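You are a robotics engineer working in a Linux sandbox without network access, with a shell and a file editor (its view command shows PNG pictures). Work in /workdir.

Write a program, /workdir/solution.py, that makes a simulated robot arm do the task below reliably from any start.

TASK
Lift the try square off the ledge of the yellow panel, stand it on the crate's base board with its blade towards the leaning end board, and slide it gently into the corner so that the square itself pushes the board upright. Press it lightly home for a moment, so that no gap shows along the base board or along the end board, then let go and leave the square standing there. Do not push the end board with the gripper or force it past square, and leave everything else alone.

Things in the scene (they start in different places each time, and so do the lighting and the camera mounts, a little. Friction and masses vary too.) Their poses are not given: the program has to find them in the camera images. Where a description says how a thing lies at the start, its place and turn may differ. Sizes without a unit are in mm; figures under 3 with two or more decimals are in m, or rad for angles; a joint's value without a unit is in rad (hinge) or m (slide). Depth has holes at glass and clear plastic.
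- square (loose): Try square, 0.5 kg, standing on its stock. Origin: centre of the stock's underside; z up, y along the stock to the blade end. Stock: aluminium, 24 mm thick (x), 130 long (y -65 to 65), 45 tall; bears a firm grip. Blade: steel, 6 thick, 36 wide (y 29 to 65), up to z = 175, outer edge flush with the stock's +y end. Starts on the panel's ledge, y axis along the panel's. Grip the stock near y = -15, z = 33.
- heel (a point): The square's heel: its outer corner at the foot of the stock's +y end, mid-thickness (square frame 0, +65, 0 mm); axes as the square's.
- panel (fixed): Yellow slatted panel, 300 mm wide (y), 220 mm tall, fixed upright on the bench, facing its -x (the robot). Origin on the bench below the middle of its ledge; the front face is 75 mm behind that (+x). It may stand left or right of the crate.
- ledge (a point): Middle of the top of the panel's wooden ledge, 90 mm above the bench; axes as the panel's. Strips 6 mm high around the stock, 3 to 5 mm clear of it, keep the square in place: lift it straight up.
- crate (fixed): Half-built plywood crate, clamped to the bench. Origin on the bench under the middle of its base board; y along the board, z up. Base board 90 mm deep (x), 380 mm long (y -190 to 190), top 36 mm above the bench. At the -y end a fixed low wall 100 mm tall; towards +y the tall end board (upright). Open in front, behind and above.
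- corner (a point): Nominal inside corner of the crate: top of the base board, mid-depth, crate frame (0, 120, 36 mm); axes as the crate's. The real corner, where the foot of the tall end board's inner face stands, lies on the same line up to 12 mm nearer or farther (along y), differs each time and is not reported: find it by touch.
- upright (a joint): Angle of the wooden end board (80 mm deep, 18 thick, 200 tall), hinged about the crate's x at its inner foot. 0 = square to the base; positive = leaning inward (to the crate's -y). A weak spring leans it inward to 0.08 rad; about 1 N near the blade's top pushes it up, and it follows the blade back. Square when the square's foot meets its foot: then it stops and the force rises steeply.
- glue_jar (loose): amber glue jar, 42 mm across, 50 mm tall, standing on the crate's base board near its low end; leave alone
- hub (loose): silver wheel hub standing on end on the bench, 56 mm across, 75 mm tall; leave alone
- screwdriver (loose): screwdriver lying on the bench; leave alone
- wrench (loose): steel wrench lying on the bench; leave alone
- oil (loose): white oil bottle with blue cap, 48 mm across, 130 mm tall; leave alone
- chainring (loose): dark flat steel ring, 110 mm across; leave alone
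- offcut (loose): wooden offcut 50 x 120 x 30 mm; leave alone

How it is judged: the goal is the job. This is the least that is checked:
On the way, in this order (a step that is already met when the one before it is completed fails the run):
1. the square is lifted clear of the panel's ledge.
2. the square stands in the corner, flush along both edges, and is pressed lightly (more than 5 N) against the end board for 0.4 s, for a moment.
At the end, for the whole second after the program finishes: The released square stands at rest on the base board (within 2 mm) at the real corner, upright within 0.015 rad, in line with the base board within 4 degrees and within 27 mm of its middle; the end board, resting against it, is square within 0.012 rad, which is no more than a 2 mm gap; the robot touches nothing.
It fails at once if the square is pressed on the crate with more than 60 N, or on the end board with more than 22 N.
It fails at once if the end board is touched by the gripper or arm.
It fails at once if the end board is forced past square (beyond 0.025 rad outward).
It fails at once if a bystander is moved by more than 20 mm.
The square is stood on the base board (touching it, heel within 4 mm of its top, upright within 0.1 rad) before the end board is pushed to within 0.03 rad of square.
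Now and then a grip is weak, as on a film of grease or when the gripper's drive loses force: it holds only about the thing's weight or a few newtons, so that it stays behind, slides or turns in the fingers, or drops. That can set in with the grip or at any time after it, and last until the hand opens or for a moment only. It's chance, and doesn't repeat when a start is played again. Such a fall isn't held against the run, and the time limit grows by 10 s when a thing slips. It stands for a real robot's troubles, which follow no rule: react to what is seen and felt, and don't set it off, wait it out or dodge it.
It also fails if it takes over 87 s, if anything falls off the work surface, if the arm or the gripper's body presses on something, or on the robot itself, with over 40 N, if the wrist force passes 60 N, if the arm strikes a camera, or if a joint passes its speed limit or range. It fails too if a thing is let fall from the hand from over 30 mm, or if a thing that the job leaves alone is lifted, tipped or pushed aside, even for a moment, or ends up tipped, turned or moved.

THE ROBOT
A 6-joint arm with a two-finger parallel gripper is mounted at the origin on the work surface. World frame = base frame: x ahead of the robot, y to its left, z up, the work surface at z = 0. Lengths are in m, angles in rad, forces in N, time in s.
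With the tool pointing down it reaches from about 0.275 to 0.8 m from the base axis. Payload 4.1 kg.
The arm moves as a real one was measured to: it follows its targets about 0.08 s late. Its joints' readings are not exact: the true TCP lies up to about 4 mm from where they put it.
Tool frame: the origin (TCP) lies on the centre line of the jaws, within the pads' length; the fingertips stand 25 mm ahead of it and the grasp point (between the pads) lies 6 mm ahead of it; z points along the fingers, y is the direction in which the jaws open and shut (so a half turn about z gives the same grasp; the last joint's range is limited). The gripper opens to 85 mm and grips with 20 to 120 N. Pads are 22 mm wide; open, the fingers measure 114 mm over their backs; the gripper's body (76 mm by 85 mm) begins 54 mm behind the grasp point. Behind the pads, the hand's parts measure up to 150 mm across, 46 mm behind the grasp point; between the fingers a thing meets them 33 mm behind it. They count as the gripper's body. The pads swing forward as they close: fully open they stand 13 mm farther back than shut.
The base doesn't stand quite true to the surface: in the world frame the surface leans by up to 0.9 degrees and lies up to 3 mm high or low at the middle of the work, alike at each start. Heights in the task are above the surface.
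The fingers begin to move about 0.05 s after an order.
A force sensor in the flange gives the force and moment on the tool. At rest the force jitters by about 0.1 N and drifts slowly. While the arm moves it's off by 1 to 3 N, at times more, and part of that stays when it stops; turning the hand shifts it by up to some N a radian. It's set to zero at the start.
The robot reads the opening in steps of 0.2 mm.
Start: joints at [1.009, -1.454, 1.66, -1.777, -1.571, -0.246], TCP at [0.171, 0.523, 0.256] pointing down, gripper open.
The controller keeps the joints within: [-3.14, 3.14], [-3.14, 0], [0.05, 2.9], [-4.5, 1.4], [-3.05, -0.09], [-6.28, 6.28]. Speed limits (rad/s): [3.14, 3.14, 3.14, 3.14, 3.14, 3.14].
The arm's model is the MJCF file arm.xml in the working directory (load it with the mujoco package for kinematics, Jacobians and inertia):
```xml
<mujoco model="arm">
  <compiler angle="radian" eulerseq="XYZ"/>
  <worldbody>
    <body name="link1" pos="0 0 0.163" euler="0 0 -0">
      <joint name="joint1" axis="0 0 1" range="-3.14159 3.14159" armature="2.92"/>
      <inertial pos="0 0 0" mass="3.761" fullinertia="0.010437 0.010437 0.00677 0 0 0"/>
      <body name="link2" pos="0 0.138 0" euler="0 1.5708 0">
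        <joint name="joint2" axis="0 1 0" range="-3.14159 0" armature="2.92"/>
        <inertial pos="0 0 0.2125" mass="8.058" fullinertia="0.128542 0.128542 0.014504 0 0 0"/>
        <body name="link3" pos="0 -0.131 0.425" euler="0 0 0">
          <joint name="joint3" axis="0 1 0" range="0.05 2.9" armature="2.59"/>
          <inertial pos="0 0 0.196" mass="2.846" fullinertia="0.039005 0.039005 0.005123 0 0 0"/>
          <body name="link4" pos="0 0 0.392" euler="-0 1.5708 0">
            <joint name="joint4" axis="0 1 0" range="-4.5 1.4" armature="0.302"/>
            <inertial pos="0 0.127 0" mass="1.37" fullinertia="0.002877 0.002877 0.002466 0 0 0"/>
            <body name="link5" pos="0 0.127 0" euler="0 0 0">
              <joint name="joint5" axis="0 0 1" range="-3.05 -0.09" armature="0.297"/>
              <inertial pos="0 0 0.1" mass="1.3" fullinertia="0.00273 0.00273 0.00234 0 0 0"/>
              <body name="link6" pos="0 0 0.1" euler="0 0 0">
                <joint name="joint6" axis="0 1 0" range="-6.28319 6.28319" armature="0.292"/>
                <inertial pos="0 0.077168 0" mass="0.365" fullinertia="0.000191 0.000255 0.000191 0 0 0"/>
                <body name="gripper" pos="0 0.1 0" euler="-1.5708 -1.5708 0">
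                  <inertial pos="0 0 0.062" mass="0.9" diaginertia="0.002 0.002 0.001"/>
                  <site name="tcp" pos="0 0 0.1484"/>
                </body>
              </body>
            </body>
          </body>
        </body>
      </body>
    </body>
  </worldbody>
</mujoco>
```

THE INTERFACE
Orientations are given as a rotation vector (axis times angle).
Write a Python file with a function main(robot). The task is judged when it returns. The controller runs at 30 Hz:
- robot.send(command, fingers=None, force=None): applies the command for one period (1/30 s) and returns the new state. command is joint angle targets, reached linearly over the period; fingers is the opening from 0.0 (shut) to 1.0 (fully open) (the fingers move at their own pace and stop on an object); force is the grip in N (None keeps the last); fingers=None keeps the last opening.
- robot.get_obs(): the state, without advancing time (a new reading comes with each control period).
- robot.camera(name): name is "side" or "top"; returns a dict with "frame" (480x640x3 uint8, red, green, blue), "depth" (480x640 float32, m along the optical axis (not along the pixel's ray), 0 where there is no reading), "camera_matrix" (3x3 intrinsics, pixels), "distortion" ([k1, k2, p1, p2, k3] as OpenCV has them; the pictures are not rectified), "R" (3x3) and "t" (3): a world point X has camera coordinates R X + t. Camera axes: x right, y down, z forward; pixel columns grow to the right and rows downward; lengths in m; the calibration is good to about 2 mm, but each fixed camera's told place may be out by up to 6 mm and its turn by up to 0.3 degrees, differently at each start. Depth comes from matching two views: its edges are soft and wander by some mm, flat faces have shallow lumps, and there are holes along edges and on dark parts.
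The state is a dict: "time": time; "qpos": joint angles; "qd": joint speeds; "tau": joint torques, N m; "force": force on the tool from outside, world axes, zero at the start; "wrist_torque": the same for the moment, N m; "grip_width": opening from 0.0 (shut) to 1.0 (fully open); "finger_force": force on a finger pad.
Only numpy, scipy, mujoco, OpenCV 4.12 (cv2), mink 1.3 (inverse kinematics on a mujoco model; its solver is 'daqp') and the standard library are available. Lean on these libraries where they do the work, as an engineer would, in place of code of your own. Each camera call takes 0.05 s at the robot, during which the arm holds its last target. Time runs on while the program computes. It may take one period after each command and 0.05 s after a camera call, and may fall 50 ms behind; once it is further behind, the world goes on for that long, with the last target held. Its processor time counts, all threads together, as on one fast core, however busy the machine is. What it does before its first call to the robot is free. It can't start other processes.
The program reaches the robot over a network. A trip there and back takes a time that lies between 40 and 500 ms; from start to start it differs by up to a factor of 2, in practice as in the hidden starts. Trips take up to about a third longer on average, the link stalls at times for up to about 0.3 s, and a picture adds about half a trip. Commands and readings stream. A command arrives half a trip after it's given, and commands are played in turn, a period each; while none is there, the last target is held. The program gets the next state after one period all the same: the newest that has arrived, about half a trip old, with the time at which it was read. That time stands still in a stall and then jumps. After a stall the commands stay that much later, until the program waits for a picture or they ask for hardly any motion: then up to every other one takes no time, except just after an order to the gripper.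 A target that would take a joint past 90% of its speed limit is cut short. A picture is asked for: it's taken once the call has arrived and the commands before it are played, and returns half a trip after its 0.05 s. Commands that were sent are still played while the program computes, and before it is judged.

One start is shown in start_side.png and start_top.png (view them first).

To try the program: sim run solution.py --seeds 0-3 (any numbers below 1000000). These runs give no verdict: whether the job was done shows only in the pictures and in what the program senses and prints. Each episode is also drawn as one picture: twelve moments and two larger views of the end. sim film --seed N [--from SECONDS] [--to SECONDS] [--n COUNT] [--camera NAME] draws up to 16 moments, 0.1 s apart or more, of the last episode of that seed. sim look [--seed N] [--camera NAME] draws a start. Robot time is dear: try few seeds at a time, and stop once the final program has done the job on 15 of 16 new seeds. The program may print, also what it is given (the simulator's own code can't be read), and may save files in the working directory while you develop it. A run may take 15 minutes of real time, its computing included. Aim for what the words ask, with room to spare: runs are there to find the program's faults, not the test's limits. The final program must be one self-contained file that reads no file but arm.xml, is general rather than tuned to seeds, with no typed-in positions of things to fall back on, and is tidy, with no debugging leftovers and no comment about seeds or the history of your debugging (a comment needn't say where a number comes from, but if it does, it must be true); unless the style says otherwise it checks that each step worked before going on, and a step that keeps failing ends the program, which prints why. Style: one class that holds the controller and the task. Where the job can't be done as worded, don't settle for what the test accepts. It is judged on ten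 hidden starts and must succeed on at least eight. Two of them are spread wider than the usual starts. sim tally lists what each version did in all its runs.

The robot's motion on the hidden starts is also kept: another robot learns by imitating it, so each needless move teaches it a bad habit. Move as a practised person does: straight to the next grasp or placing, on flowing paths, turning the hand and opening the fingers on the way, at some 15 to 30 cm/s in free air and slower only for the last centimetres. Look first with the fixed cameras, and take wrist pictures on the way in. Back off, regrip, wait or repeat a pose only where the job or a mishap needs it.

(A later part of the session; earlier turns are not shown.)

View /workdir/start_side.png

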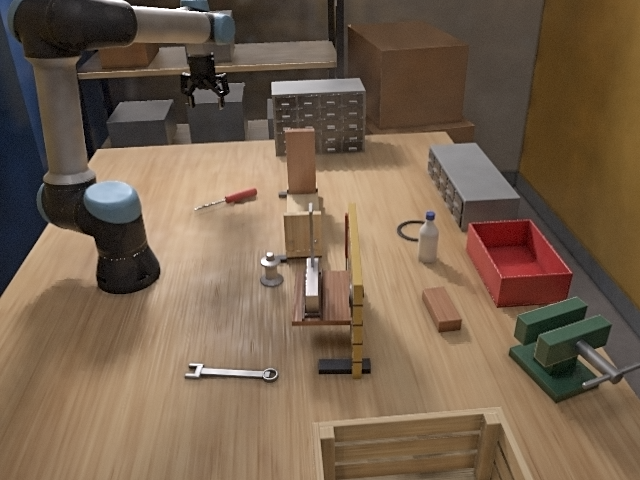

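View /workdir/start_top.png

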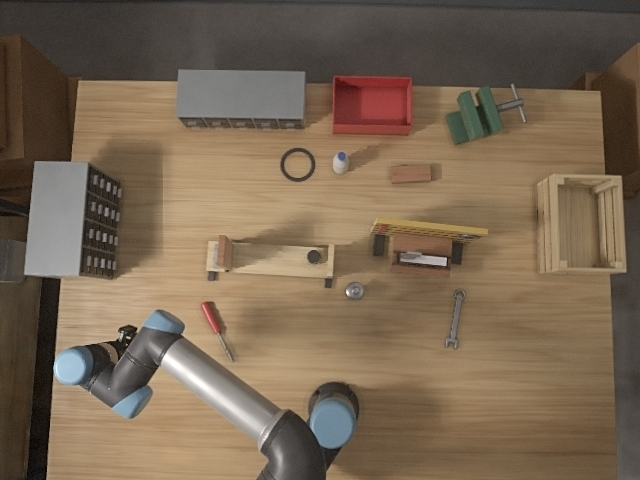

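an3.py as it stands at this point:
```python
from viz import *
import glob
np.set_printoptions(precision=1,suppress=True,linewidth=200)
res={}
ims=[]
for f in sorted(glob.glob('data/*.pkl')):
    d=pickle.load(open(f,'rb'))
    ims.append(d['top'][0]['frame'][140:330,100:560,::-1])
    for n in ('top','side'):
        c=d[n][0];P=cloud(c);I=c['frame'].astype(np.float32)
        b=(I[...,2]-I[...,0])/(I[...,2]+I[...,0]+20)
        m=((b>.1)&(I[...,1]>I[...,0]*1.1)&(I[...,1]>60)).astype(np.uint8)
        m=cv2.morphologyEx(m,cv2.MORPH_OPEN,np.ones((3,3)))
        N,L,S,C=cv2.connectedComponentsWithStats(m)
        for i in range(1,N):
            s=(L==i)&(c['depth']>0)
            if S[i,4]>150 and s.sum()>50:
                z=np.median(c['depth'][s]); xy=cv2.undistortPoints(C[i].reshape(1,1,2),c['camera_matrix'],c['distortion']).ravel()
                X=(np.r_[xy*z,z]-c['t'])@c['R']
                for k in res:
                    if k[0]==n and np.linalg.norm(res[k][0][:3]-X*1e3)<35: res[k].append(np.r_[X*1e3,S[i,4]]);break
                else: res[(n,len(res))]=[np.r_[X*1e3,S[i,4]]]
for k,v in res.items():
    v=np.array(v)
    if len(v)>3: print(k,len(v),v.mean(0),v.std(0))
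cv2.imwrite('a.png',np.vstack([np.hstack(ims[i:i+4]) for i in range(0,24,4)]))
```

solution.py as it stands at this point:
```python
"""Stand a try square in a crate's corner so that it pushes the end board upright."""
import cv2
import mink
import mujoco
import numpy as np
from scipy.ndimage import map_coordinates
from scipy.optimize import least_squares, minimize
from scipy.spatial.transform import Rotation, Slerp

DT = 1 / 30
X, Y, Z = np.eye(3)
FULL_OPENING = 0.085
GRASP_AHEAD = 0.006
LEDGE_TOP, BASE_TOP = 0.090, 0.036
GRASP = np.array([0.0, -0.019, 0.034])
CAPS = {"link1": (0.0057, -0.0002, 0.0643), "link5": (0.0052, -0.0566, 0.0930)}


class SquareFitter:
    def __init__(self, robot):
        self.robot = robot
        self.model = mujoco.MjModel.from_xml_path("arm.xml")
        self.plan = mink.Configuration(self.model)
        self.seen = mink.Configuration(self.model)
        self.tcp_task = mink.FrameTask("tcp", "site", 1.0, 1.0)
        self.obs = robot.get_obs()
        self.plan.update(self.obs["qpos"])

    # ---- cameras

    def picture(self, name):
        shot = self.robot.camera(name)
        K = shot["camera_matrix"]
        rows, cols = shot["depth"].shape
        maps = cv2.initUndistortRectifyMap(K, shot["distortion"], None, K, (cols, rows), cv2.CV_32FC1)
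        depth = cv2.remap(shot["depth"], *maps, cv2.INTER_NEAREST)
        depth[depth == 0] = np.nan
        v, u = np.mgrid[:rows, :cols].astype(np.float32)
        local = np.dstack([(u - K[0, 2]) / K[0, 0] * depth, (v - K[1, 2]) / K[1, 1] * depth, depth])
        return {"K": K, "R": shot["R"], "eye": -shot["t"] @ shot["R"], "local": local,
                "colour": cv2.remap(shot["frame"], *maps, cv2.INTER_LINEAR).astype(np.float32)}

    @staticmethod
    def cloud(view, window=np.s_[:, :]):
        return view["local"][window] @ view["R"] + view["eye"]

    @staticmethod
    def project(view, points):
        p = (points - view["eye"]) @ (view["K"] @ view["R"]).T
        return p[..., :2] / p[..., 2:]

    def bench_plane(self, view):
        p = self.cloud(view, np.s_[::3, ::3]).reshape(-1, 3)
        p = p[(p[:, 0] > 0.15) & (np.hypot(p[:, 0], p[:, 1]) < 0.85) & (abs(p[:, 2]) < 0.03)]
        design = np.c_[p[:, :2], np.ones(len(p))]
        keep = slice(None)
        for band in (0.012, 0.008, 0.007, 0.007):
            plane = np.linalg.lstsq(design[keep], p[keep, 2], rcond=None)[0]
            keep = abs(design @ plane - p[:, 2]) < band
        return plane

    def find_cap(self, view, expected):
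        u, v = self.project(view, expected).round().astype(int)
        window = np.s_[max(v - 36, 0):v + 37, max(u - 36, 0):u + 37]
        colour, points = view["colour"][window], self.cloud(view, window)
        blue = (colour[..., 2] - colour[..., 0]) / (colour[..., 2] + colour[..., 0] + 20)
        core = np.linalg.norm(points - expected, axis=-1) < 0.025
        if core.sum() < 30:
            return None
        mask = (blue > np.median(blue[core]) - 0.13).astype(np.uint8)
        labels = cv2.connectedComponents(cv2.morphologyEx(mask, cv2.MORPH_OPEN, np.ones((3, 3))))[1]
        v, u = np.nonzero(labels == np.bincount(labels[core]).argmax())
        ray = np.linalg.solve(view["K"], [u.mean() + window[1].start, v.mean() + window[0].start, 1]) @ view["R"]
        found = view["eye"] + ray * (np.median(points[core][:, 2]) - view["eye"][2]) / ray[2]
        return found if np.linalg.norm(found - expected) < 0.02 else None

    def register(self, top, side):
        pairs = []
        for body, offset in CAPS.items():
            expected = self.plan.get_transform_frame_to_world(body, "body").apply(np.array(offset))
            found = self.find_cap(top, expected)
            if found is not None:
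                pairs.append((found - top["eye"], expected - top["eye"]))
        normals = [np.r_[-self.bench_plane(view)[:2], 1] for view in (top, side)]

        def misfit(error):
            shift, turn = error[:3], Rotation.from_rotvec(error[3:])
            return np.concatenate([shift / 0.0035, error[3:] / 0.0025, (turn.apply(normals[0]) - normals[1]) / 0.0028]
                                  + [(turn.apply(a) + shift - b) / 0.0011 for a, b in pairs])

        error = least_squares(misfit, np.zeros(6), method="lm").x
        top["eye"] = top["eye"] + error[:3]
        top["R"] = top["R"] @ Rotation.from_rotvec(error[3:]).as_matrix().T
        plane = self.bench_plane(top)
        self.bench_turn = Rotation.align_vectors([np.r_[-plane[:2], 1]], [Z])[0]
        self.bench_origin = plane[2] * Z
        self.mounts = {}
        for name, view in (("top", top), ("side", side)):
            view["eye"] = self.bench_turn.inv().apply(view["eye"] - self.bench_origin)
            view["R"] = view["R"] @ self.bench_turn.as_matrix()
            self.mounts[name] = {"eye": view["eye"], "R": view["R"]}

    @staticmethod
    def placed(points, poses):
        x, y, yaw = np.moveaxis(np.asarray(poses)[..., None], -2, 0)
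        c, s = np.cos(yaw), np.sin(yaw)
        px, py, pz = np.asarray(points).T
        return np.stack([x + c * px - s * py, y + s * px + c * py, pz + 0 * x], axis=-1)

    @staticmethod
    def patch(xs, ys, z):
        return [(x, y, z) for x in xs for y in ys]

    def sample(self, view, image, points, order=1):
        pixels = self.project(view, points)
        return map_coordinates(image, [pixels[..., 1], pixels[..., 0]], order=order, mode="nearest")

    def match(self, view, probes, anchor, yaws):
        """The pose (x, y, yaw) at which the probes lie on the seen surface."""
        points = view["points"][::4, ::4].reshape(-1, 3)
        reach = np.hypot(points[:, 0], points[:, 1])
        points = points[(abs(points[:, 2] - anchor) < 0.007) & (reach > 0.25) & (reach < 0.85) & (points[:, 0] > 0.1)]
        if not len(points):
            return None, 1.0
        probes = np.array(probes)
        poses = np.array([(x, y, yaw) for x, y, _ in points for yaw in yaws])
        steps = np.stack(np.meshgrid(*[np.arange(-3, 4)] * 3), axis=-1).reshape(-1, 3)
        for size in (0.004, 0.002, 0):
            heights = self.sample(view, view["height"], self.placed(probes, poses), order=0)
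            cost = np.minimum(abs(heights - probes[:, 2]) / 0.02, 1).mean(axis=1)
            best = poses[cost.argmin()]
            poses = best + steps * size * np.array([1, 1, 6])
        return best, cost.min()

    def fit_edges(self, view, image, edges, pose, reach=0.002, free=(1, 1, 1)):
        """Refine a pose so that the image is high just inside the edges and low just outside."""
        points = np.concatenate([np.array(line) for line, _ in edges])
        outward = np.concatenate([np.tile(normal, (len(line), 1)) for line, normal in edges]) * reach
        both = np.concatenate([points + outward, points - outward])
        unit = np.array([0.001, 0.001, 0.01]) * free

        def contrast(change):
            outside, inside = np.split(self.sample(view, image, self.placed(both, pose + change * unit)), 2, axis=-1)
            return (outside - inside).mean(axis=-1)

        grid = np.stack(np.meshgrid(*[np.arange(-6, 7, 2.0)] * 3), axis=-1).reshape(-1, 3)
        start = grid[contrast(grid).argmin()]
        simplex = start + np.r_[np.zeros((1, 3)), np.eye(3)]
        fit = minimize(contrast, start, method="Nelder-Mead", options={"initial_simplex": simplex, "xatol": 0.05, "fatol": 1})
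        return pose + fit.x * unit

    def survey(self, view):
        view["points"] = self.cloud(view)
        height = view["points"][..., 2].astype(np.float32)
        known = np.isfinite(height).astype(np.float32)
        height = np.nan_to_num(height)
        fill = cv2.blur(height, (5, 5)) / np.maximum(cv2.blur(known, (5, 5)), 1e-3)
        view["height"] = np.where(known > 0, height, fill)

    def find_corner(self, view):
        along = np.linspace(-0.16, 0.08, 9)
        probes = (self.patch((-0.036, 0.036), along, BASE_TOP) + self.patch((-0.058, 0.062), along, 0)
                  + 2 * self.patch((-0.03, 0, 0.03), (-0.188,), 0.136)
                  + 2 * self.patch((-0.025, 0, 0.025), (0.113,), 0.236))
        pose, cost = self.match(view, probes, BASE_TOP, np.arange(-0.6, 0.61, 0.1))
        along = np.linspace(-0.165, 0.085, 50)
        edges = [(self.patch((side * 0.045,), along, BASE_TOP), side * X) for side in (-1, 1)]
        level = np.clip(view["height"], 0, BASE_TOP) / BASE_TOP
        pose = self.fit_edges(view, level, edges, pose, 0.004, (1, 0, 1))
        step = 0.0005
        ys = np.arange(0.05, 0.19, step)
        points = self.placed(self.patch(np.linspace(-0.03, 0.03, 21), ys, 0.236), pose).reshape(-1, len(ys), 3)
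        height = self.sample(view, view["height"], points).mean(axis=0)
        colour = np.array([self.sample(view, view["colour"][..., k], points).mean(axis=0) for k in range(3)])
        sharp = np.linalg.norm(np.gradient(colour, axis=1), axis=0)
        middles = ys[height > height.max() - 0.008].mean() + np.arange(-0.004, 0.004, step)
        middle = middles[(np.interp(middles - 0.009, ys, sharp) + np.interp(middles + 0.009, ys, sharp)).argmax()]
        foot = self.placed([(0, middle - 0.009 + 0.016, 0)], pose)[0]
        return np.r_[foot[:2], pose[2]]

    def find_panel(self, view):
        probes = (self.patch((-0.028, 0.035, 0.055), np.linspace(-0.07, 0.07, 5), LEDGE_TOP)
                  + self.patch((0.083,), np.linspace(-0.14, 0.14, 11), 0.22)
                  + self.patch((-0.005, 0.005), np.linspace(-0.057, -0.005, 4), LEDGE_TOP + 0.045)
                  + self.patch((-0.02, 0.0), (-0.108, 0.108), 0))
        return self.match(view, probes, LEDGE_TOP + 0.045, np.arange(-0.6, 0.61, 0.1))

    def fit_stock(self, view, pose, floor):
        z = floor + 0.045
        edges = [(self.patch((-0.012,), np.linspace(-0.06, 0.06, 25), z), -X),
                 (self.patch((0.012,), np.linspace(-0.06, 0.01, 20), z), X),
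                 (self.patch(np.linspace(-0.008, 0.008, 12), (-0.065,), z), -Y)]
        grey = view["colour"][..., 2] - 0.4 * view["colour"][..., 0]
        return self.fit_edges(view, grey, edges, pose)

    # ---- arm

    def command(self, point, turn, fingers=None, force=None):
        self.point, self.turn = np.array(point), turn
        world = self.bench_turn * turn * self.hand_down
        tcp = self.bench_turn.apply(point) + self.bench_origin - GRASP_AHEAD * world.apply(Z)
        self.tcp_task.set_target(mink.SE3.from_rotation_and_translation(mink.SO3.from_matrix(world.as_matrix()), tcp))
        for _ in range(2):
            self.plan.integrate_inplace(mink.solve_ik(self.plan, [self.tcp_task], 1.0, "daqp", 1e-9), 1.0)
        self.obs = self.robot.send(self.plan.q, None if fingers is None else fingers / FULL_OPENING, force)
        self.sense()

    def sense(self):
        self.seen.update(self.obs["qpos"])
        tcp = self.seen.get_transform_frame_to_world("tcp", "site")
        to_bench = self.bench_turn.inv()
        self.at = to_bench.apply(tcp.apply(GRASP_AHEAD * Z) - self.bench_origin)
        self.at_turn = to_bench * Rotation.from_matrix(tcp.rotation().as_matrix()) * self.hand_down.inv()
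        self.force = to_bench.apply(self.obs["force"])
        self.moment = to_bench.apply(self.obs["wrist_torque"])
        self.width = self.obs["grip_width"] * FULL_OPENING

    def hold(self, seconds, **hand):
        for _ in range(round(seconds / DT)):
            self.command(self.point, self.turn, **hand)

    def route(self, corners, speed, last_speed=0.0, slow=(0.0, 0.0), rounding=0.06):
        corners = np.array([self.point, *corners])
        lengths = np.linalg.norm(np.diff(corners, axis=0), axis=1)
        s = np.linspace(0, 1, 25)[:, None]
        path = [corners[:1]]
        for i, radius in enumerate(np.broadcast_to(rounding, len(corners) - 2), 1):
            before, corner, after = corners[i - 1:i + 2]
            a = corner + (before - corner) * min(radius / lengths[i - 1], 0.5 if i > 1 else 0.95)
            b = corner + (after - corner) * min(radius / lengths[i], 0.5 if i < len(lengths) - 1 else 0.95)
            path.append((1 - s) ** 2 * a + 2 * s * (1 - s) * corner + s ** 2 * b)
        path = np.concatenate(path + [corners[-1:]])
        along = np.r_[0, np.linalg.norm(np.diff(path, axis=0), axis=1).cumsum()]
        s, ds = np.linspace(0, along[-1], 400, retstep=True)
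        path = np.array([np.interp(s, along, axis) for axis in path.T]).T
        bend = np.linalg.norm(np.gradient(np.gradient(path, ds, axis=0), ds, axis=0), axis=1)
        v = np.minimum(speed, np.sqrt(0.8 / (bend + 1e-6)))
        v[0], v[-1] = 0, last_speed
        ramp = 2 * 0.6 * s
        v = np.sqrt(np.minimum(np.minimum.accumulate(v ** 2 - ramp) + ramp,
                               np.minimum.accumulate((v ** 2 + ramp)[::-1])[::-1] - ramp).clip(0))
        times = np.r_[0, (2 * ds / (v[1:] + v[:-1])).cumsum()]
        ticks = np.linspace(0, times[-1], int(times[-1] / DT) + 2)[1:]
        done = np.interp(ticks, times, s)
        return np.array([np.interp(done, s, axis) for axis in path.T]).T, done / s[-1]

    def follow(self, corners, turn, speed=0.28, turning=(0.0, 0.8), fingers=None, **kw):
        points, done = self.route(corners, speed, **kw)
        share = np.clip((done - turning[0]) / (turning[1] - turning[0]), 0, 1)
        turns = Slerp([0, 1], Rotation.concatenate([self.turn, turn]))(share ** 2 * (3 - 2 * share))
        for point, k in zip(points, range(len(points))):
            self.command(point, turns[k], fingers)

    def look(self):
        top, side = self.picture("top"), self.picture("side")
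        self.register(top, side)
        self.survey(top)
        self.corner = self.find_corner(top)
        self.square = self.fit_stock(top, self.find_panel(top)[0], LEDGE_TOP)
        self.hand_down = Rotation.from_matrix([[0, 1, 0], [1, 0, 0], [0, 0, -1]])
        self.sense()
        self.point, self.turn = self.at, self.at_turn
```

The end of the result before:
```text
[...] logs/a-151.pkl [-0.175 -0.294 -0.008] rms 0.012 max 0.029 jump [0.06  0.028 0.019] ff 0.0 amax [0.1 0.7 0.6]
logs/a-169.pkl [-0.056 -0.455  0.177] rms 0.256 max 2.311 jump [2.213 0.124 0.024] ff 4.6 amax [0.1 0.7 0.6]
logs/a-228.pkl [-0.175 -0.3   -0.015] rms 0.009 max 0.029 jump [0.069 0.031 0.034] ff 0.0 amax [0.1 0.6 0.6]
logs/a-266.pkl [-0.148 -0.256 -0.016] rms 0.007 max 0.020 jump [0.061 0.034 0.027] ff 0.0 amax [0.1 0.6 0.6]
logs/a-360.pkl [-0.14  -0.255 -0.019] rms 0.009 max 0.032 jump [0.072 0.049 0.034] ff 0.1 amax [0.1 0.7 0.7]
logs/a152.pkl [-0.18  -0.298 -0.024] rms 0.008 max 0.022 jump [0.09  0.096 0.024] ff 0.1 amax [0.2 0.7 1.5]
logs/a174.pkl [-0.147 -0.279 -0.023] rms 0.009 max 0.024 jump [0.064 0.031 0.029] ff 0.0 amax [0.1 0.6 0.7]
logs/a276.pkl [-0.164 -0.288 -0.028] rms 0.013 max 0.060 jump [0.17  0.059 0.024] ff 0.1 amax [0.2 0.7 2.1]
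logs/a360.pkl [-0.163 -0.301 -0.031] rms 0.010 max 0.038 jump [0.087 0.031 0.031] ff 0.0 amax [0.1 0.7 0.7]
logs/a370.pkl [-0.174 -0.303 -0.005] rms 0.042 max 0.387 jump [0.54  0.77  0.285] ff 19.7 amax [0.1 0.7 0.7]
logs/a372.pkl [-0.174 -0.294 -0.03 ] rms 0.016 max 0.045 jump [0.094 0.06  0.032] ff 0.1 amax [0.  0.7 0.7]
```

```bash
cd /workdir; python - <<'E'
import mujoco,numpy as np
m=mujoco.MjModel.from_xml_path('arm.xml');d=mujoco.MjData(m)
d.qpos[:]=[1.0089,-1.4535,1.66,-1.7773,-1.5708,-0.2461];mujoco.mj_kinematics(m,d)
for b,X in(('link1',[.0015,.0047,.2273]),('link5',[.1724,.5136,.5613])):
    print(b,((np.array(X)-d.body(b).xpos)@d.body(b).xmat.reshape(3,3)).round(4))
E
cat > solution.py <<'E'
"""Stand a try square in a crate's corner so that it pushes the end board upright.

All work is done in the bench frame: the base frame tipped and raised onto the bench's surface.
A thing's pose is (x, y, z, yaw). The hand's pose is its grasp point and its turn away from
"pointing down, jaws along x", so that it shares its axes with a square it holds.
"""
from collections import deque

import cv2
import mink
import mujoco
import numpy as np
from scipy.ndimage import map_coordinates
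from scipy.optimize import least_squares, minimize
from scipy.spatial.transform import Rotation, Slerp

DT = 1 / 30
X, Y, Z = np.eye(3)
TRIES = 4

# Robot
HAND_DOWN = Rotation.from_matrix([[0, 1, 0], [1, 0, 0], [0, 0, -1]])
GRASP_AHEAD = 0.006         # grasp point ahead of the TCP
FULL_OPENING = 0.085
MOMENT_LEVER = 0.27         # from the underside of a held square up to where moments are read
SWAY = 0.29                 # moment per sideways acceleration with the square in hand, kg m
CAPS = {"link1": (0.0048, 0.0012, 0.0643),    # the arm's blue caps as the top camera sees
        "link5": (0.0062, -0.0566, 0.0929)}   # them in the start pose, in their links' frames

# Things
LEDGE_TOP, PANEL_TOP = 0.090, 0.220
BASE_TOP, WALL_TOP, BOARD_TOP = 0.036, 0.136, 0.236
BOARD_THICKNESS, BOARD_LEAN = 0.018, 0.016    # the lean is that of its top edge
STOCK_THICKNESS, STOCK_TOP, HEEL, BLADE_TOP = 0.024, 0.045, 0.065, 0.175

# Handling
GRASP = np.array([0.0, -0.019, 0.034])        # on the square; the hand's body clears the blade
OPENING = 0.046             # narrow enough for the hand to clear the panel
LIGHT_GRIP, FIRM_GRIP = 20.0, 80.0
SPEED, ACCELERATION = 0.27, 0.6
HEADROOM = 0.05             # under a carried square: its heel dips if it turns in the fingers
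STANDOFF = 0.030            # from heel to corner when setting down
WIDE_STANDOFF = 0.070       # the same for a square that may have turned in the fingers
SEAT_FORCE, PRESS_FORCE = 6.0, 12.0


class SquareFitter:
    """The task, with the arm controller and the vision it needs."""

    def __init__(self, robot):
        self.robot = robot
        model = mujoco.MjModel.from_xml_path("arm.xml")
        self.planned = mink.Configuration(model)
        self.measured = mink.Configuration(model)
        self.tcp_task = mink.FrameTask("tcp", "site", position_cost=1.0, orientation_cost=1.0)
        self.history = deque(maxlen=3)      # (time, hand velocity, moment) of the latest readings
        self.obs = robot.get_obs()
        self.planned.update(self.obs["qpos"])

    # ------------------------------------------------------------------ the task

    def run(self):
        square = self.survey()
        for _ in range(TRIES):
            if self.pick(square) and self.carry(square) and self.set_down() and self.press_home():
                self.let_go()
                return
            print("lost the square; looking for it")
            square = self.look_again()
        raise RuntimeError("the square keeps getting away")

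    def survey(self):
        """Find the bench, the crate's corner and the square. Returns the square's pose."""
        top, side = self.picture("top"), self.picture("side")
        self.calibrate(top, side)
        view = self.on_bench(top)
        self.corner = self.find_corner(view)
        self.panel = self.find_panel(view)
        self.crate_turn = Rotation.from_rotvec(self.corner[3] * Z)
        self.inward = self.crate_turn.apply(Y)
        self.home = self.placed(GRASP - HEEL * Y, self.corner)[0]   # hand, with the square in the corner
        self.sense()
        self.point, self.turn = self.at, self.at_turn
        return self.panel

    def pick(self, square):
        """Come in from the front, grip the stock and raise it until its weight is felt."""
        turn = Rotation.from_rotvec(square[3] * Z)
        front, above, grasp = self.placed(GRASP + [(-0.16, -0.012, 0.10), (0, -0.005, 0.085), (0, 0, 0)], square)
        free = self.force
        if not self.follow([front, above, grasp], turn, rounding=(0.15, 0.05), opening=OPENING,
                           stop=lambda: np.linalg.norm(self.force - free) > 15):
            raise RuntimeError("the hand met something on its way to the square")
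        for _ in range(TRIES):
            if not self.grip():
                return False
            if self.raise_off():
                return True
            if not self.holding():
                return False
            print("the square stayed behind; gripping again")
            self.follow([grasp], turn, speed=0.04)
            self.open_hand()
        raise RuntimeError("the square does not come up with the hand")

    def grip(self):
        """Close lightly, giving way sideways, then firm up. False if the stock is not there."""
        for _ in range(TRIES):
            for _ in range(45):
                self.command(self.point, opening=0.0, force=LIGHT_GRIP)
                if self.width > STOCK_THICKNESS + 0.015:
                    self.empty_force, self.empty_moment = self.force, self.moment
                elif self.obs["finger_force"] > 0.5 * LIGHT_GRIP or self.width < STOCK_THICKNESS - 0.004:
                    break
            for k in range(1, 25):
                aside = np.clip((self.empty_moment - self.moment)[1] / MOMENT_LEVER, -15, 15)
                self.command(self.point + 6e-6 * aside * self.fresh * self.turn.apply(X), opening=0.0,
                             force=np.interp(k, (0, 5), (LIGHT_GRIP, FIRM_GRIP)))
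                if k >= 5 and self.obs["finger_force"] > 0.6 * FIRM_GRIP:
                    return self.holding()
            if not self.holding():
                return False
            print("the grip is weak; gripping again")
            self.open_hand()
        raise RuntimeError("the gripper does not reach its force")

    def raise_off(self):
        """Lift straight up past the strips. True once the square hangs free and level in the hand."""
        start = self.point
        for k in range(1, 45):
            height = min(self.point[2] + min(0.01 * k, 0.05) * DT, start[2] + 0.016)
            self.command(np.r_[start[:2], height])
            pitch, roll, _ = self.moment - self.empty_moment
            hanging = -0.27 < pitch < -0.10 and abs(roll) < 0.12 and (self.force - self.empty_force)[2] < -2.5
            if hanging and self.at[2] > start[2] + 0.006:
                self.hanging_moment, self.hanging_grip = self.moment, self.obs["finger_force"]
                return True
            if self.at[2] > start[2] + 0.015:
                break
        return False

    def carry(self, square):
        """Take the square over whatever lies between to just above the base board."""
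        start = self.point
        over = self.home - WIDE_STANDOFF * self.inward
        height = self.tallest_between(start, over) + HEADROOM + GRASP[2]
        height = max(height, start[2] + 0.04)
        landing = self.home - STANDOFF * self.inward + 0.012 * Z
        self.slipped = False

        def trouble():
            self.slipped = self.slipped or self.slip_felt()
            descending = np.linalg.norm((self.point - over)[:2]) < 0.06 and self.point[2] < self.home[2] + 0.12
            return not self.holding() or (self.slipped and descending)

        self.follow([np.r_[start[:2], height], np.r_[over[:2], height], landing], self.crate_turn,
                    rounding=(0.7 * (height - start[2]), 0.09), turning=(0.2, 0.8), ends=(0.05, 0.01), stop=trouble)
        return self.holding()

    def tallest_between(self, start, end):
        """Height of the tallest fixture that the square and fingers pass over on a straight way."""
        way = np.linspace(start, end, 40)
        tallest = BASE_TOP
        for pose, low, high, top in ((self.corner, (-0.045, -0.34), (0.045, -0.28), WALL_TOP),
                                     (self.corner, (-0.045, -0.01), (0.045, 0.02), BOARD_TOP),
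                                     (self.panel, (-0.04, -0.085), (0.075, 0.085), LEDGE_TOP),
                                     (self.panel, (0.075, -0.15), (0.095, 0.15), PANEL_TOP)):
            local = Rotation.from_rotvec(-pose[3] * Z).apply(way - pose[:3])[:, :2]
            if ((local > np.subtract(low, (0.06, 0.09))) & (local < np.add(high, (0.06, 0.05)))).all(axis=1).any():
                tallest = max(tallest, top)
        return tallest

    def slip_felt(self):
        """A jolt that the hand's own acceleration does not explain, or a change of pad force."""
        if abs(self.obs["finger_force"] - FIRM_GRIP) > 0.15 * FIRM_GRIP and self.at[2] > self.lifted_at:
            return True
        (t0, v0, _), (_, _, moment), (t1, v1, _) = self.history
        if t1 - t0 > 3 * DT:
            return False
        expected = self.hanging_moment + SWAY * np.cross(self.at_turn.inv().apply(v1 - v0) / (t1 - t0), -Z)
        return np.linalg.norm(moment - expected) > 0.1
E
```

```text
link1 [0.0048 0.0012 0.0643]
link5 [ 0.0063 -0.0566  0.0931]
```

```bash
cd /workdir; python - <<'E'
s=open('solution.py').read()
s=s.replace('''        if abs(self.obs["finger_force"] - FIRM_GRIP) > 0.15 * FIRM_GRIP and self.at[2] > self.lifted_at:''','''        if abs(self.obs["finger_force"] - self.hanging_grip) > 4:''')
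s=s.replace("(0.0062, -0.0566, 0.0929)","(0.0063, -0.0566, 0.0931)")
s=s.replace("SEAT_FORCE, PRESS_FORCE = 6.0, 12.0","SEAT_FORCE = 6.0            # on the base board, the square's weight included\nPRESS_FORCE = 9.0           # on the end board, over what sliding takes")
s=s.replace("HEEL, BLADE_TOP = 0.024, 0.045, 0.065, 0.175\n","HEEL, BLADE_TOP = 0.024, 0.045, 0.065, 0.175\nWEIGHT = 4.9\n")
s+='''
    def set_down(self):
        """Lower the square by feel and make sure that it stands flat on the base board."""
        if self.slipped:
            print("the square slipped in the fingers; setting it down with care")
            self.follow([self.home - WIDE_STANDOFF * self.inward + 0.07 * Z], self.crate_turn, speed=0.15)
        self.search_from = 0.025 if self.slipped else 0.007
        readings = [np.r_[self.force, self.moment]]
        while self.point[2] > self.home[2] - 0.008:
            above = self.point[2] - self.home[2]
            speed = np.clip(4 * (above - 0.002), 0.004, 0.008 if self.slipped and above < 0.03 else 0.02)
            self.command(self.point + self.creep(-Z, speed))
            if not self.holding():
                return False
            self.free_force, self.free_moment = np.split(np.median(readings, axis=0), 2)
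            if len(readings) > 3 and self.support() > 3:
                break
            if self.fresh:
                readings.append(np.r_[self.force, self.moment])
        for _ in range(7):
            self.command(self.point + self.seating())
        if abs(self.at[2] - self.home[2]) < 0.004 and self.support() > 3 and -0.055 < self.borne_at() < 0.070:
            return True
        print("the square is not flat on the base board; levelling it and gripping again")
        self.level()
        self.search_from = 0.025
        return self.grip_again(0.0)

    def level(self):
        """With a light grip, press down until the square has swung flat onto its stock."""
        while self.point[2] > self.home[2] - 0.003:
            if self.support() > (10 if self.borne_at() < 0.05 else 28):
                return
            self.command(self.point + self.creep(-Z, 0.007), force=LIGHT_GRIP)

    def grip_again(self, back):
        """Take a fresh grip on the square where it stands on the base board."""
        self.open_hand()
        self.follow([np.r_[(self.point - back * self.inward)[:2], self.home[2]]], self.crate_turn, speed=0.1)
        held = self.grip()
        self.free_force = self.empty_force - WEIGHT * Z
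        return held

    def press_home(self):
        """Slide into the corner and press; grip again if the fingers slide along the stock."""
        self.drag = [2.5] * 5
        for _ in range(TRIES):
            if self.push():
                return True
            print("the press did not build up; gripping again")
            if not self.holding() or not self.grip_again(0.008):
                return False
        raise RuntimeError("the square does not come to rest against the end board")

    def push(self):
        """True once the square has been pressed against the foot of the end board for a moment."""
        speed, touched, pressing = 0.0, None, None
        while self.holding() and self.obs["finger_force"] > 0.5 * FIRM_GRIP:
            now, gap = self.obs["time"], (self.home - self.point) @ self.inward
            load = (self.free_force - self.force) @ self.inward
            press = load - np.median(self.drag)
            if press > 2.5:
                touched, speed = touched or now, 0.0
                step = 0.00025 * (PRESS_FORCE - press) * self.fresh * DT * self.inward
            else:
                touched = None
                speed = min(speed + 0.1 * DT, np.clip(3 * (gap - self.search_from), 0.0035, 0.025))
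                step = self.creep(self.inward, speed)
                if gap > 0.004 and speed > 0.003:
                    self.drag.append(load)
            pressing = (pressing or now) if press > PRESS_FORCE - 2.5 else None
            if pressing and now - pressing > 0.7:
                if gap > self.search_from + 0.008:
                    raise RuntimeError("the square is blocked short of the corner")
                return True
            if gap < -0.008 or (touched and now - touched > 3):
                break
            self.command(self.point + step + self.seating())
        return False

    def let_go(self):
        """Ease off, open, and rise clear of the stock."""
        for _ in range(5):
            self.command(self.point - 0.0001 * self.inward)
        self.open_hand()
        free = self.force
        if not self.follow([self.point + 0.07 * Z - 0.01 * self.inward], self.turn, speed=0.2,
                           stop=lambda: np.linalg.norm(self.force - free) > 8):
            raise RuntimeError("the hand caught on something as it withdrew")

    def look_again(self):
        """Rise, draw back out of the top camera's way, and find the square standing somewhere."""
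        self.open_hand()
        up = np.r_[self.point[:2], max(self.point[2] + 0.01, 0.31)]
        back = np.r_[0.3 * up[:2] / np.linalg.norm(up[:2]), up[2]]
        self.follow([up, back], self.turn, rounding=0.02)
        square = self.find_square(self.on_bench(self.picture("top")))
        if square is None:
            raise RuntimeError("the square has fallen and is not standing on its stock")
        return square

    # ------------------------------------------------------------------ touch

    def holding(self):
        return abs(self.width - STOCK_THICKNESS) < 0.005

    def support(self):
        """Force with which the base board bears the square."""
        return (self.force - self.free_force)[2]

    def borne_at(self):
        """Where along the stock (the square's y) that force acts."""
        drag = (self.force - self.free_force) @ self.inward
        moment = (self.moment - self.free_moment)[0] - MOMENT_LEVER * drag
        return GRASP[1] + moment / max(self.support(), 1.0)

    def seating(self):
        """A step up or down that keeps the square lightly on the base board."""
        step = np.clip(6e-6 * (self.support() - SEAT_FORCE), -3e-5, 1e-4) * self.fresh
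        return step * Z if step > 0 or self.point[2] > self.home[2] - 0.005 else 0 * Z

    def creep(self, direction, speed):
        """A step that never gets far ahead of the arm's last reading, however the link stalls."""
        room = 0.25 * speed + 0.0002 - (self.point - self.at) @ direction
        return np.clip(room, 0.0005 * DT * self.fresh, speed * DT) * direction

    # ------------------------------------------------------------------ the arm

    def command(self, point, turn=None, opening=None, force=None):
        """Send the hand towards a pose for one period, then read the state."""
        self.point = point
        self.turn = self.turn if turn is None else turn
        tool = self.bench_turn * self.turn * HAND_DOWN
        tcp = self.bench_turn.apply(point) + self.bench_origin - GRASP_AHEAD * tool.apply(Z)
        self.tcp_task.set_target(mink.SE3.from_rotation_and_translation(mink.SO3.from_matrix(tool.as_matrix()), tcp))
        for _ in range(2):
            self.planned.integrate_inplace(mink.solve_ik(self.planned, [self.tcp_task], 1.0, "daqp", 1e-9), 1.0)
        self.obs = self.robot.send(self.planned.q, None if opening is None else opening / FULL_OPENING, force)
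        self.sense()

    def sense(self):
        """Read the hand's pose and force in the bench frame, and the moment in the hand's."""
        self.measured.update(self.obs["qpos"])
        tcp = self.measured.get_transform_frame_to_world("tcp", "site")
        to_bench = self.bench_turn.inv()
        tool = to_bench * Rotation.from_matrix(tcp.rotation().as_matrix())
        self.at = to_bench.apply(tcp.apply(GRASP_AHEAD * Z) - self.bench_origin)
        self.at_turn = tool * HAND_DOWN.inv()
        self.force = to_bench.apply(self.obs["force"])
        self.moment = (self.at_turn.inv() * to_bench).apply(self.obs["wrist_torque"])
        self.width = self.obs["grip_width"] * FULL_OPENING
        self.fresh = not self.history or self.obs["time"] > self.history[-1][0]
        if self.fresh:
            velocity = tool.apply(self.measured.get_frame_jacobian("tcp", "site")[:3] @ self.obs["qd"])
            self.history.append((self.obs["time"], velocity, self.moment))

    def open_hand(self):
        for _ in range(60):
            self.command(self.point, opening=OPENING, force=LIGHT_GRIP)
            if self.width > OPENING - 0.004:
                return
        raise RuntimeError("the gripper does not open")

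    def follow(self, corners, turn, speed=SPEED, rounding=0.06, ends=(0.0, 0.0), turning=(0.0, 0.8),
               opening=None, stop=lambda: False):
        """Move along a rounded path, turning on the way. Brakes and returns False if stop() says so."""
        points, progress = self.route([self.point, *corners], speed, rounding, ends)
        share = np.clip((progress - turning[0]) / (turning[1] - turning[0]), 0, 1)
        turns = Slerp([0, 1], Rotation.concatenate([self.turn, turn]))(share ** 2 * (3 - 2 * share))
        for k, point in enumerate(points):
            step = point - self.point
            self.command(point, turns[k], opening)
            if stop():
                for fraction in (0.75, 0.5, 0.25):
                    self.command(self.point + fraction * step)
                return False
        return True

    @staticmethod
    def route(corners, speed, rounding, ends):
        """One point per period along the rounded polyline, and the share of the way done at each."""
        corners = np.array(corners)
        lengths = np.linalg.norm(np.diff(corners, axis=0), axis=1)
        if lengths.sum() < 0.0005:
            return corners[-1:], np.ones(1)
        u = np.linspace(0, 1, 100)[:, None]
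        path = [corners[:1]]
        for i, radius in enumerate(np.broadcast_to(rounding, len(corners) - 2), 1):
            before, corner, after = corners[i - 1:i + 2]
            a = corner + (before - corner) * min(radius / (lengths[i - 1] + 1e-9), 0.5 if i > 1 else 0.95)
            b = corner + (after - corner) * min(radius / (lengths[i] + 1e-9), 0.5 if i < len(lengths) - 1 else 0.95)
            path.append((1 - u) ** 2 * a + 2 * u * (1 - u) * corner + u ** 2 * b)
        path = np.concatenate(path + [corners[-1:]])
        along = np.r_[0, np.linalg.norm(np.diff(path, axis=0), axis=1).cumsum()]
        s, ds = np.linspace(0, along[-1], 300, retstep=True)
        path = np.column_stack([np.interp(s, along, axis) for axis in path.T])
        bend = np.linalg.norm(np.gradient(np.gradient(path, ds, axis=0), ds, axis=0), axis=1)
        limit = np.minimum(speed ** 2, ACCELERATION / (bend + 1e-6))
        limit[[0, -1]] = np.square(ends)
        ramp = 2 * ACCELERATION * s
        speeding_up = np.minimum.accumulate(limit - ramp) + ramp
        slowing_down = np.minimum.accumulate((limit + ramp)[::-1])[::-1] - ramp
        v = np.sqrt(np.minimum(speeding_up, slowing_down).clip(0))
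        times = np.r_[0, (2 * ds / (v[1:] + v[:-1])).cumsum()]
        done = CubicHermiteSpline(times, s, v)(np.linspace(0, times[-1], int(times[-1] / DT) + 2)[1:])
        return np.column_stack([np.interp(done, s, axis) for axis in path.T]), done / s[-1]

    # ------------------------------------------------------------------ the cameras

    def picture(self, name):
        """An undistorted view: colours, points in the camera's frame, and the camera's told pose."""
        shot = self.robot.camera(name)
        K = shot["camera_matrix"]
        rows, cols = shot["depth"].shape
        maps = cv2.initUndistortRectifyMap(K, shot["distortion"], None, K, (cols, rows), cv2.CV_32FC1)
        depth = cv2.remap(shot["depth"], *maps, cv2.INTER_NEAREST)
        depth[depth == 0] = np.nan
        v, u = np.mgrid[:rows, :cols]
        local = np.dstack([(u - K[0, 2]) / K[0, 0] * depth, (v - K[1, 2]) / K[1, 1] * depth, depth])
        colour = cv2.remap(shot["frame"], *maps, cv2.INTER_LINEAR).astype(np.float32)
        return {"K": K, "R": shot["R"], "eye": -shot["t"] @ shot["R"], "local": local, "colour": colour}

    @staticmethod
    def cloud(view, window=np.s_[:, :]):
        return view["local"][window] @ view["R"] + view["eye"]

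    @staticmethod
    def project(view, points):
        pixels = (points - view["eye"]) @ (view["K"] @ view["R"]).T
        return pixels[..., :2] / pixels[..., 2:]

    def sample(self, view, image, points, order=1):
        """The image's values where the points appear."""
        pixels = self.project(view, points)
        return map_coordinates(image, [pixels[..., 1], pixels[..., 0]], order=order, mode="nearest")

    def bench_plane(self, view):
        """The bench as (a, b, c) in z = a x + b y + c."""
        points = self.cloud(view, np.s_[::3, ::3]).reshape(-1, 3)
        x, y, z = points.T
        points = points[(x > 0.15) & (np.hypot(x, y) < 0.85) & (abs(z) < 0.03)]
        if len(points) < 500:
            raise RuntimeError("the bench is not in view")
        design, keep = np.c_[points[:, :2], np.ones(len(points))], slice(None)
        for band in (0.012, 0.008, 0.007, 0.007):
            plane = np.linalg.lstsq(design[keep], points[keep, 2], rcond=None)[0]
            keep = abs(design @ plane - points[:, 2]) < band
        return plane

    def find_cap(self, view, expected):
        """The middle of the blue cap near an expected point, or None."""
        u, v = self.project(view, expected).round().astype(int)
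        window = np.s_[max(v - 36, 0):v + 37, max(u - 36, 0):u + 37]
        colour, points = view["colour"][window], self.cloud(view, window)
        core = np.linalg.norm(points - expected, axis=-1) < 0.025
        if core.sum() < 30:
            return None
        blue = (colour[..., 2] - colour[..., 0]) / (colour[..., 2] + colour[..., 0] + 20)
        mask = (blue > np.median(blue[core]) - 0.13).astype(np.uint8)
        labels = cv2.connectedComponents(cv2.morphologyEx(mask, cv2.MORPH_OPEN, np.ones((3, 3))))[1]
        v, u = np.nonzero(labels == np.bincount(labels[core]).argmax())
        ray = np.linalg.solve(view["K"], [u.mean() + window[1].start, v.mean() + window[0].start, 1]) @ view["R"]
        found = view["eye"] + ray * (np.median(points[core][:, 2]) - view["eye"][2]) / ray[2]
        return found if np.linalg.norm(found - expected) < 0.02 else None

    def calibrate(self, top, side):
        """Correct the top camera's pose by the arm's caps and the side camera's bench; set the bench frame."""
        pairs = []
        for link, offset in CAPS.items():
            expected = self.planned.get_transform_frame_to_world(link, "body").apply(np.array(offset))
            found = self.find_cap(top, expected)
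            if found is not None:
                pairs.append((found - top["eye"], expected - top["eye"]))
        top_normal, side_normal = (np.r_[-self.bench_plane(view)[:2], 1] for view in (top, side))

        def misfit(error):
            shift, turn = error[:3], Rotation.from_rotvec(error[3:])
            return np.concatenate([shift / 0.0035, error[3:] / 0.0025, (turn.apply(top_normal) - side_normal) / 0.0028]
                                  + [(turn.apply(found) + shift - expected) / 0.0011 for found, expected in pairs])

        error = least_squares(misfit, np.zeros(6), method="lm").x
        eye, R = top["eye"] + error[:3], top["R"] @ Rotation.from_rotvec(-error[3:]).as_matrix()
        plane = self.bench_plane({**top, "eye": eye, "R": R})
        self.bench_turn = Rotation.align_vectors([np.r_[-plane[:2], 1]], [Z])[0]
        self.bench_origin = plane[2] * Z
        self.top_pose = {"eye": self.bench_turn.inv().apply(eye - self.bench_origin),
                         "R": R @ self.bench_turn.as_matrix()}

    def on_bench(self, top):
        """A top view in the bench frame, with each pixel's height (small holes filled)."""
        view = {**top, **self.top_pose}
        view["points"] = self.cloud(view)
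        known = np.isfinite(view["points"][..., 2]).astype(np.float32)
        height = np.nan_to_num(view["points"][..., 2]).astype(np.float32)
        around = cv2.blur(height, (5, 5)) / np.maximum(cv2.blur(known, (5, 5)), 1e-3)
        view["height"] = np.where(known > 0, height, around)
        return view

    # ------------------------------------------------------------------ finding things

    @staticmethod
    def placed(points, poses):
        """Points of a thing's own frame, with the thing at one pose or at each of many."""
        x, y, z, yaw = np.moveaxis(np.asarray(poses)[..., None], -2, 0)
        px, py, pz = np.atleast_2d(points).T
        cos, sin = np.cos(yaw), np.sin(yaw)
        return np.stack([x + cos * px - sin * py, y + sin * px + cos * py, z + pz], axis=-1)

    @staticmethod
    def patch(xs, ys, z):
        return [(x, y, z) for x in xs for y in ys]

    def match(self, view, probes, floor, middle_height, yaws):
        """The pose within reach that best lays the probes on the seen surface, and its misfit (0 to 1)."""
        spots = view["points"][::4, ::4].reshape(-1, 3)
        reach = np.hypot(spots[:, 0], spots[:, 1])
        spots = spots[(abs(spots[:, 2] - floor - middle_height) < 0.007)
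                      & (reach > 0.25) & (reach < 0.85) & (spots[:, 0] > 0.1)]
        if not len(spots):
            return None, 1.0
        poses = np.array([(x, y, floor, yaw) for x, y, _ in spots for yaw in yaws])
        nudges = np.array(list(product(range(-3, 4), range(-3, 4), [0], range(-18, 19, 6))))
        for size in (0.004, 0.002, 0):
            points = self.placed(probes, poses)
            errors = self.sample(view, view["height"], points, order=0) - points[..., 2]
            misfit = np.minimum(abs(errors) / 0.02, 1).mean(axis=1)
            best = poses[misfit.argmin()]
            poses = best + size * nudges
        return best, misfit.min()

    def fit_edges(self, view, image, edges, pose, reach, free=(1, 1, 1)):
        """Refine x, y and yaw so that the image is high just inside the edges and low just outside."""
        points = np.concatenate([line for line, _ in edges])
        outward = reach * np.concatenate([np.tile(normal, (len(line), 1)) for line, normal in edges])
        pairs = np.concatenate([points + outward, points - outward])
        scale = np.diag([0.001, 0.001, 0, 0.01])[[0, 1, 3]] * np.array(free)[:, None]

        def contrast(change):
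            values = self.sample(view, image, self.placed(pairs, pose + change @ scale))
            outside, inside = np.split(values, 2, axis=-1)
            return (outside - inside).mean(axis=-1)

        grid = np.array(list(product(*[range(-8, 9, 2) if f else [0] for f in free])))
        start = grid[contrast(grid).argmin()]
        options = {"initial_simplex": start + np.eye(4, 3), "xatol": 0.05, "fatol": 1}
        return pose + minimize(contrast, start, method="Nelder-Mead", options=options).x @ scale

    def fit_stock(self, view, pose):
        """Refine a standing square's pose on the grey top of its stock, where the blade does not hide it."""
        half = STOCK_THICKNESS / 2
        edges = [(self.patch([-half], np.linspace(-0.06, 0.06, 25), STOCK_TOP), -X),
                 (self.patch([half], np.linspace(-0.06, 0.01, 20), STOCK_TOP), X),
                 (self.patch(np.linspace(-0.008, 0.008, 12), [-HEEL], STOCK_TOP), -Y)]
        grey = view["colour"][..., 2] - 0.4 * view["colour"][..., 0]
        return self.fit_edges(view, grey, edges, pose, reach=0.002)

    def find_panel(self, view):
        """The pose of the square on the panel's ledge."""
        probes = (self.patch((-0.028, 0.035, 0.055), np.linspace(-0.07, 0.07, 5), 0)
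                  + self.patch([0.083], np.linspace(-0.14, 0.14, 11), PANEL_TOP - LEDGE_TOP)
                  + self.patch((-0.005, 0.005), np.linspace(-0.057, -0.005, 4), STOCK_TOP)
                  + self.patch((-0.02, 0.0), (-0.108, 0.108), -LEDGE_TOP))
        pose, misfit = self.match(view, probes, LEDGE_TOP, STOCK_TOP, np.arange(-0.7, 0.71, 0.1))
        if misfit > 0.4:
            raise RuntimeError("the panel with the square is not in view")
        return self.fit_stock(view, pose)

    def find_square(self, view):
        """The pose of the square if it stands on the ledge, the base board or the bench."""
        probes = (self.patch((-0.005, 0.005), np.linspace(-0.055, 0.0, 5), STOCK_TOP)
                  + self.patch((-0.028, 0.028), (-0.05, -0.02), 0) + self.patch([0], [-0.08], 0)
                  + 2 * self.patch([0], (0.038, 0.047, 0.056), BLADE_TOP))
        fits = [self.match(view, probes, floor, STOCK_TOP, np.arange(-np.pi, np.pi, 0.15))
                for floor in (LEDGE_TOP, BASE_TOP, 0.0)]
        pose, misfit = min(fits, key=lambda fit: fit[1])
        return self.fit_stock(view, pose) if misfit < 0.35 else None

    def find_corner(self, view):
        """The pose of the crate's inside corner, as far as it can be seen."""
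        along = np.linspace(-0.16, 0.08, 9)
        probes = (self.patch((-0.036, 0.036), along, BASE_TOP) + self.patch((-0.058, 0.062), along, 0)
                  + 2 * self.patch((-0.03, 0, 0.03), [-0.188], WALL_TOP)
                  + 2 * self.patch((-0.025, 0, 0.025), [0.113], BOARD_TOP))
        crate, misfit = self.match(view, probes, 0.0, BASE_TOP, np.arange(-0.7, 0.71, 0.1))
        if misfit > 0.45:
            raise RuntimeError("the crate is not in view")
        edges = [(self.patch([0.045 * side], np.linspace(-0.165, 0.085, 50), BASE_TOP), side * X) for side in (-1, 1)]
        crate = self.fit_edges(view, view["height"].clip(0, BASE_TOP), edges, crate, reach=0.004, free=(1, 0, 1))

        # The end board's top is a plateau in height, between two edges in colour.
        ys = np.arange(0.05, 0.19, 0.0005)
        points = self.placed(self.patch(np.linspace(-0.03, 0.03, 21), ys, BOARD_TOP), crate).reshape(-1, len(ys), 3)
        height = self.sample(view, view["height"], points).mean(axis=0)
        if abs(height.max() - BOARD_TOP) > 0.015:
            raise RuntimeError("the crate's end board is not in view")
        colour = [self.sample(view, view["colour"][..., k], points).mean(axis=0) for k in range(3)]
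        sharpness = np.linalg.norm(np.gradient(colour, axis=1), axis=0)
        faces = ys[height > height.max() - 0.008].mean() - BOARD_THICKNESS / 2 + np.arange(-0.004, 0.004, 0.0005)
        face = faces[(np.interp(faces, ys, sharpness) + np.interp(faces + BOARD_THICKNESS, ys, sharpness)).argmax()]
        return np.r_[self.placed((0, face + BOARD_LEAN, BASE_TOP), crate)[0], crate[3]]


def main(robot):
    try:
        SquareFitter(robot).run()
        print("done: the square stands in the corner")
    except RuntimeError as reason:
        print(f"stopped: {reason}")
'''
s=s.replace("from collections import deque\n","from collections import deque\nfrom itertools import product\n").replace("from scipy.ndimage","from scipy.interpolate import CubicHermiteSpline\nfrom scipy.ndimage")
open('solution.py','w').write(s)
E
cat > wrap.py <<'E'
import pickle
class L(SquareFitter):
    log=[];ph=0;pics=[]
    def picture(s,n):
        v=super().picture(n);s.pics.append((n,{k:(x.astype(np.float32) if k=='local' else x.astype(np.uint8) if k=='colour' else x) for k,x in v.items()}));return v
    def sense(s):
        super().sense()
        if hasattr(s,'point'): s.log.append(np.r_[s.obs['time'],s.ph,s.point,s.at,s.force,s.at_turn.apply(s.moment),s.width,s.obs['finger_force'],s.at_turn.as_rotvec(),s.obs['qpos'],s.obs['qd']])
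def _w(i,n):
    f=getattr(SquareFitter,n)
    def g(s,*a,**k):
        s.ph=i;t=s.obs['time'];n0=len(s.log);r=f(s,*a,**k);A=np.array(s.log[n0:])
        x=''
        if n=='grip': x='F %s'%(s.force-s.empty_force).round(1)
        if n=='raise_off': x='h %.1f M %s'%((s.at[2]-A[0,7])*1e3,(s.moment-s.empty_moment).round(2))
        if n=='set_down': x='dz %.1f N %.1f peak %.1f cop %.0f'%((s.at-s.home)[2]*1e3,s.support(),A[:,10].max()-s.free_force[2],s.borne_at()*1e3)
        if n=='push': x='dy %.1f drag %.1f load %.1f peak %.1f N %.1f cop %.0f'%((s.at-s.home)@s.inward*1e3,np.median(s.drag),(s.free_force-s.force)@s.inward,((s.free_force-A[:,8:11])@s.inward).max(),s.support(),s.borne_at()*1e3)
        print('  %s %.1f-%.1f %s %s'%(n,t,s.obs['time'],r,x));return r
    setattr(L,n,g)
for i,n in enumerate(['grip','raise_off','carry','set_down','level','push','let_go','look_again'],1): _w(i,n)
def main(robot):
    s=L(robot)
    try: s.run();print('DONE')
    except RuntimeError as e: print('STOPPED',e)
    finally:
        k=int(s.panel[1]*1e4);print('log',k)
        pickle.dump(dict(log=np.array(s.log),sq=s.panel,co=s.corner[[0,1,3]],pics=s.pics,top=s.top_pose),open('logs/r%d.pkl'%k,'wb'))
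E
cat > t2.py <<'E'
import glob,pickle,time
from solution import *
np.set_printoptions(precision=3,suppress=True,linewidth=200)
class Fake:
    def __init__(s,d): s.d=d
    def get_obs(s): return s.d['obs']
    def camera(s,n): return s.d[n][0]
for f in sorted(glob.glob('data/*.pkl')):
    s=SquareFitter(Fake(pickle.load(open(f,'rb'))));t=time.process_time();q=s.survey();t=time.process_time()-t
    g=s.placed(GRASP,q)[0]
    v=s.on_bench(s.picture('top'));t1=time.process_time();q2=s.find_square(v);t1=time.process_time()-t1
    print(q,s.corner,'%.2f %.2f'%(t,t1),s.tallest_between(g,s.home-.07*s.inward),None if q2 is None else (q2-q))
E
OMP_NUM_THREADS=1 python t2.py
```

```text
[ 0.462 -0.135  0.09   0.076] [ 0.47   0.429  0.036 -0.156] 0.08 0.02 0.136 [-0.  0.  0. -0.]
[ 0.457  0.355  0.09  -0.024] [ 0.428 -0.056  0.036  0.132] 0.08 0.02 0.236 [ 0.  0.  0. -0.]
[ 0.482  0.151  0.09  -0.102] [ 0.48  -0.199  0.036  0.016] 0.07 0.02 0.236 [ 0. -0.  0. -0.]
[ 0.538 -0.134  0.09  -0.14 ] [ 0.533  0.451  0.036 -0.125] 0.06 0.02 0.136 [-0.  0.  0.  0.]
[ 0.539  0.371  0.09  -0.136] [ 0.494 -0.029  0.036 -0.068] 0.06 0.02 0.236 [ 0. -0.  0. -0.]
[ 0.438 -0.152  0.09  -0.1  ] [ 0.479  0.474  0.036 -0.129] 0.05 0.02 0.136 [-0. -0.  0.  0.]
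[0.47  0.268 0.09  0.1  ] [ 0.469 -0.056  0.036  0.049] 0.06 0.02 0.236 [-0.034  0.406 -0.09   1.486]
[0.554 0.36  0.09  0.091] [ 0.545 -0.003  0.036 -0.098] 0.06 0.02 0.236 [ 0.    -0.     0.    -0.001]
[ 0.583 -0.331  0.09  -0.109] [ 0.608  0.248  0.036 -0.137] 0.06 0.02 0.136 [ 0.  0.  0. -0.]
[ 0.539  0.37   0.09  -0.126] [ 0.555 -0.035  0.036 -0.088] 0.06 0.02 0.236 [-0.  0.  0.  0.]
[ 0.613 -0.23   0.09  -0.062] [ 0.587  0.354  0.036 -0.029] 0.05 0.02 0.136 [ 0.  0.  0. -0.]
[0.446 0.353 0.09  0.104] [ 0.452 -0.052  0.036 -0.051] 0.06 0.02 0.236 [ 0.  0.  0. -0.]
[ 0.536 -0.204  0.09   0.033] [ 0.584  0.394  0.036 -0.045] 0.06 0.02 0.22 [ 0.  0.  0. -0.]
[0.43  0.373 0.09  0.014] [ 0.441 -0.016  0.036 -0.151] 0.06 0.02 0.236 [-0. -0.  0. -0.]
[ 0.51  -0.268  0.09  -0.044] [0.467 0.383 0.036 0.08 ] 0.06 0.02 0.136 [0. 0. 0. 0.]
[0.588 0.173 0.09  0.112] [ 0.567 -0.147  0.036  0.073] 0.06 0.02 0.236 [-0.  0.  0. -0.]
[0.454 0.172 0.09  0.071] [ 0.432 -0.183  0.036  0.09 ] 0.06 0.02 0.236 [0. 0. 0. 0.]
[ 0.473 -0.325  0.09  -0.048] [ 0.494  0.322  0.036 -0.133] 0.06 0.02 0.136 [-0.    -0.     0.     0.001]
[ 0.51  -0.171  0.09  -0.105] [ 0.525  0.408  0.036 -0.142] 0.06 0.02 0.136 [ 0.  0.  0. -0.]
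[0.425 0.145 0.09  0.038] [ 0.475 -0.231  0.036 -0.118] 0.06 0.02 0.236 [ 0.     0.     0.    -0.005]
[ 0.511  0.276  0.09  -0.161] [ 0.465 -0.096  0.036 -0.07 ] 0.06 0.01 0.236 None
[0.479 0.133 0.09  0.139] [ 0.489 -0.275  0.036 -0.01 ] 0.06 0.03 0.236 [ 0. -0.  0. -0.]
[ 0.453 -0.229  0.09  -0.099] [ 0.474  0.364  0.036 -0.127] 0.06 0.02 0.136 [ 0.065 -0.091 -0.054 -2.698]
[ 0.575 -0.362  0.09   0.097] [ 0.62   0.257  0.036 -0.127] 0.06 0.02 0.22 [ 0. -0.  0.  0.]
```

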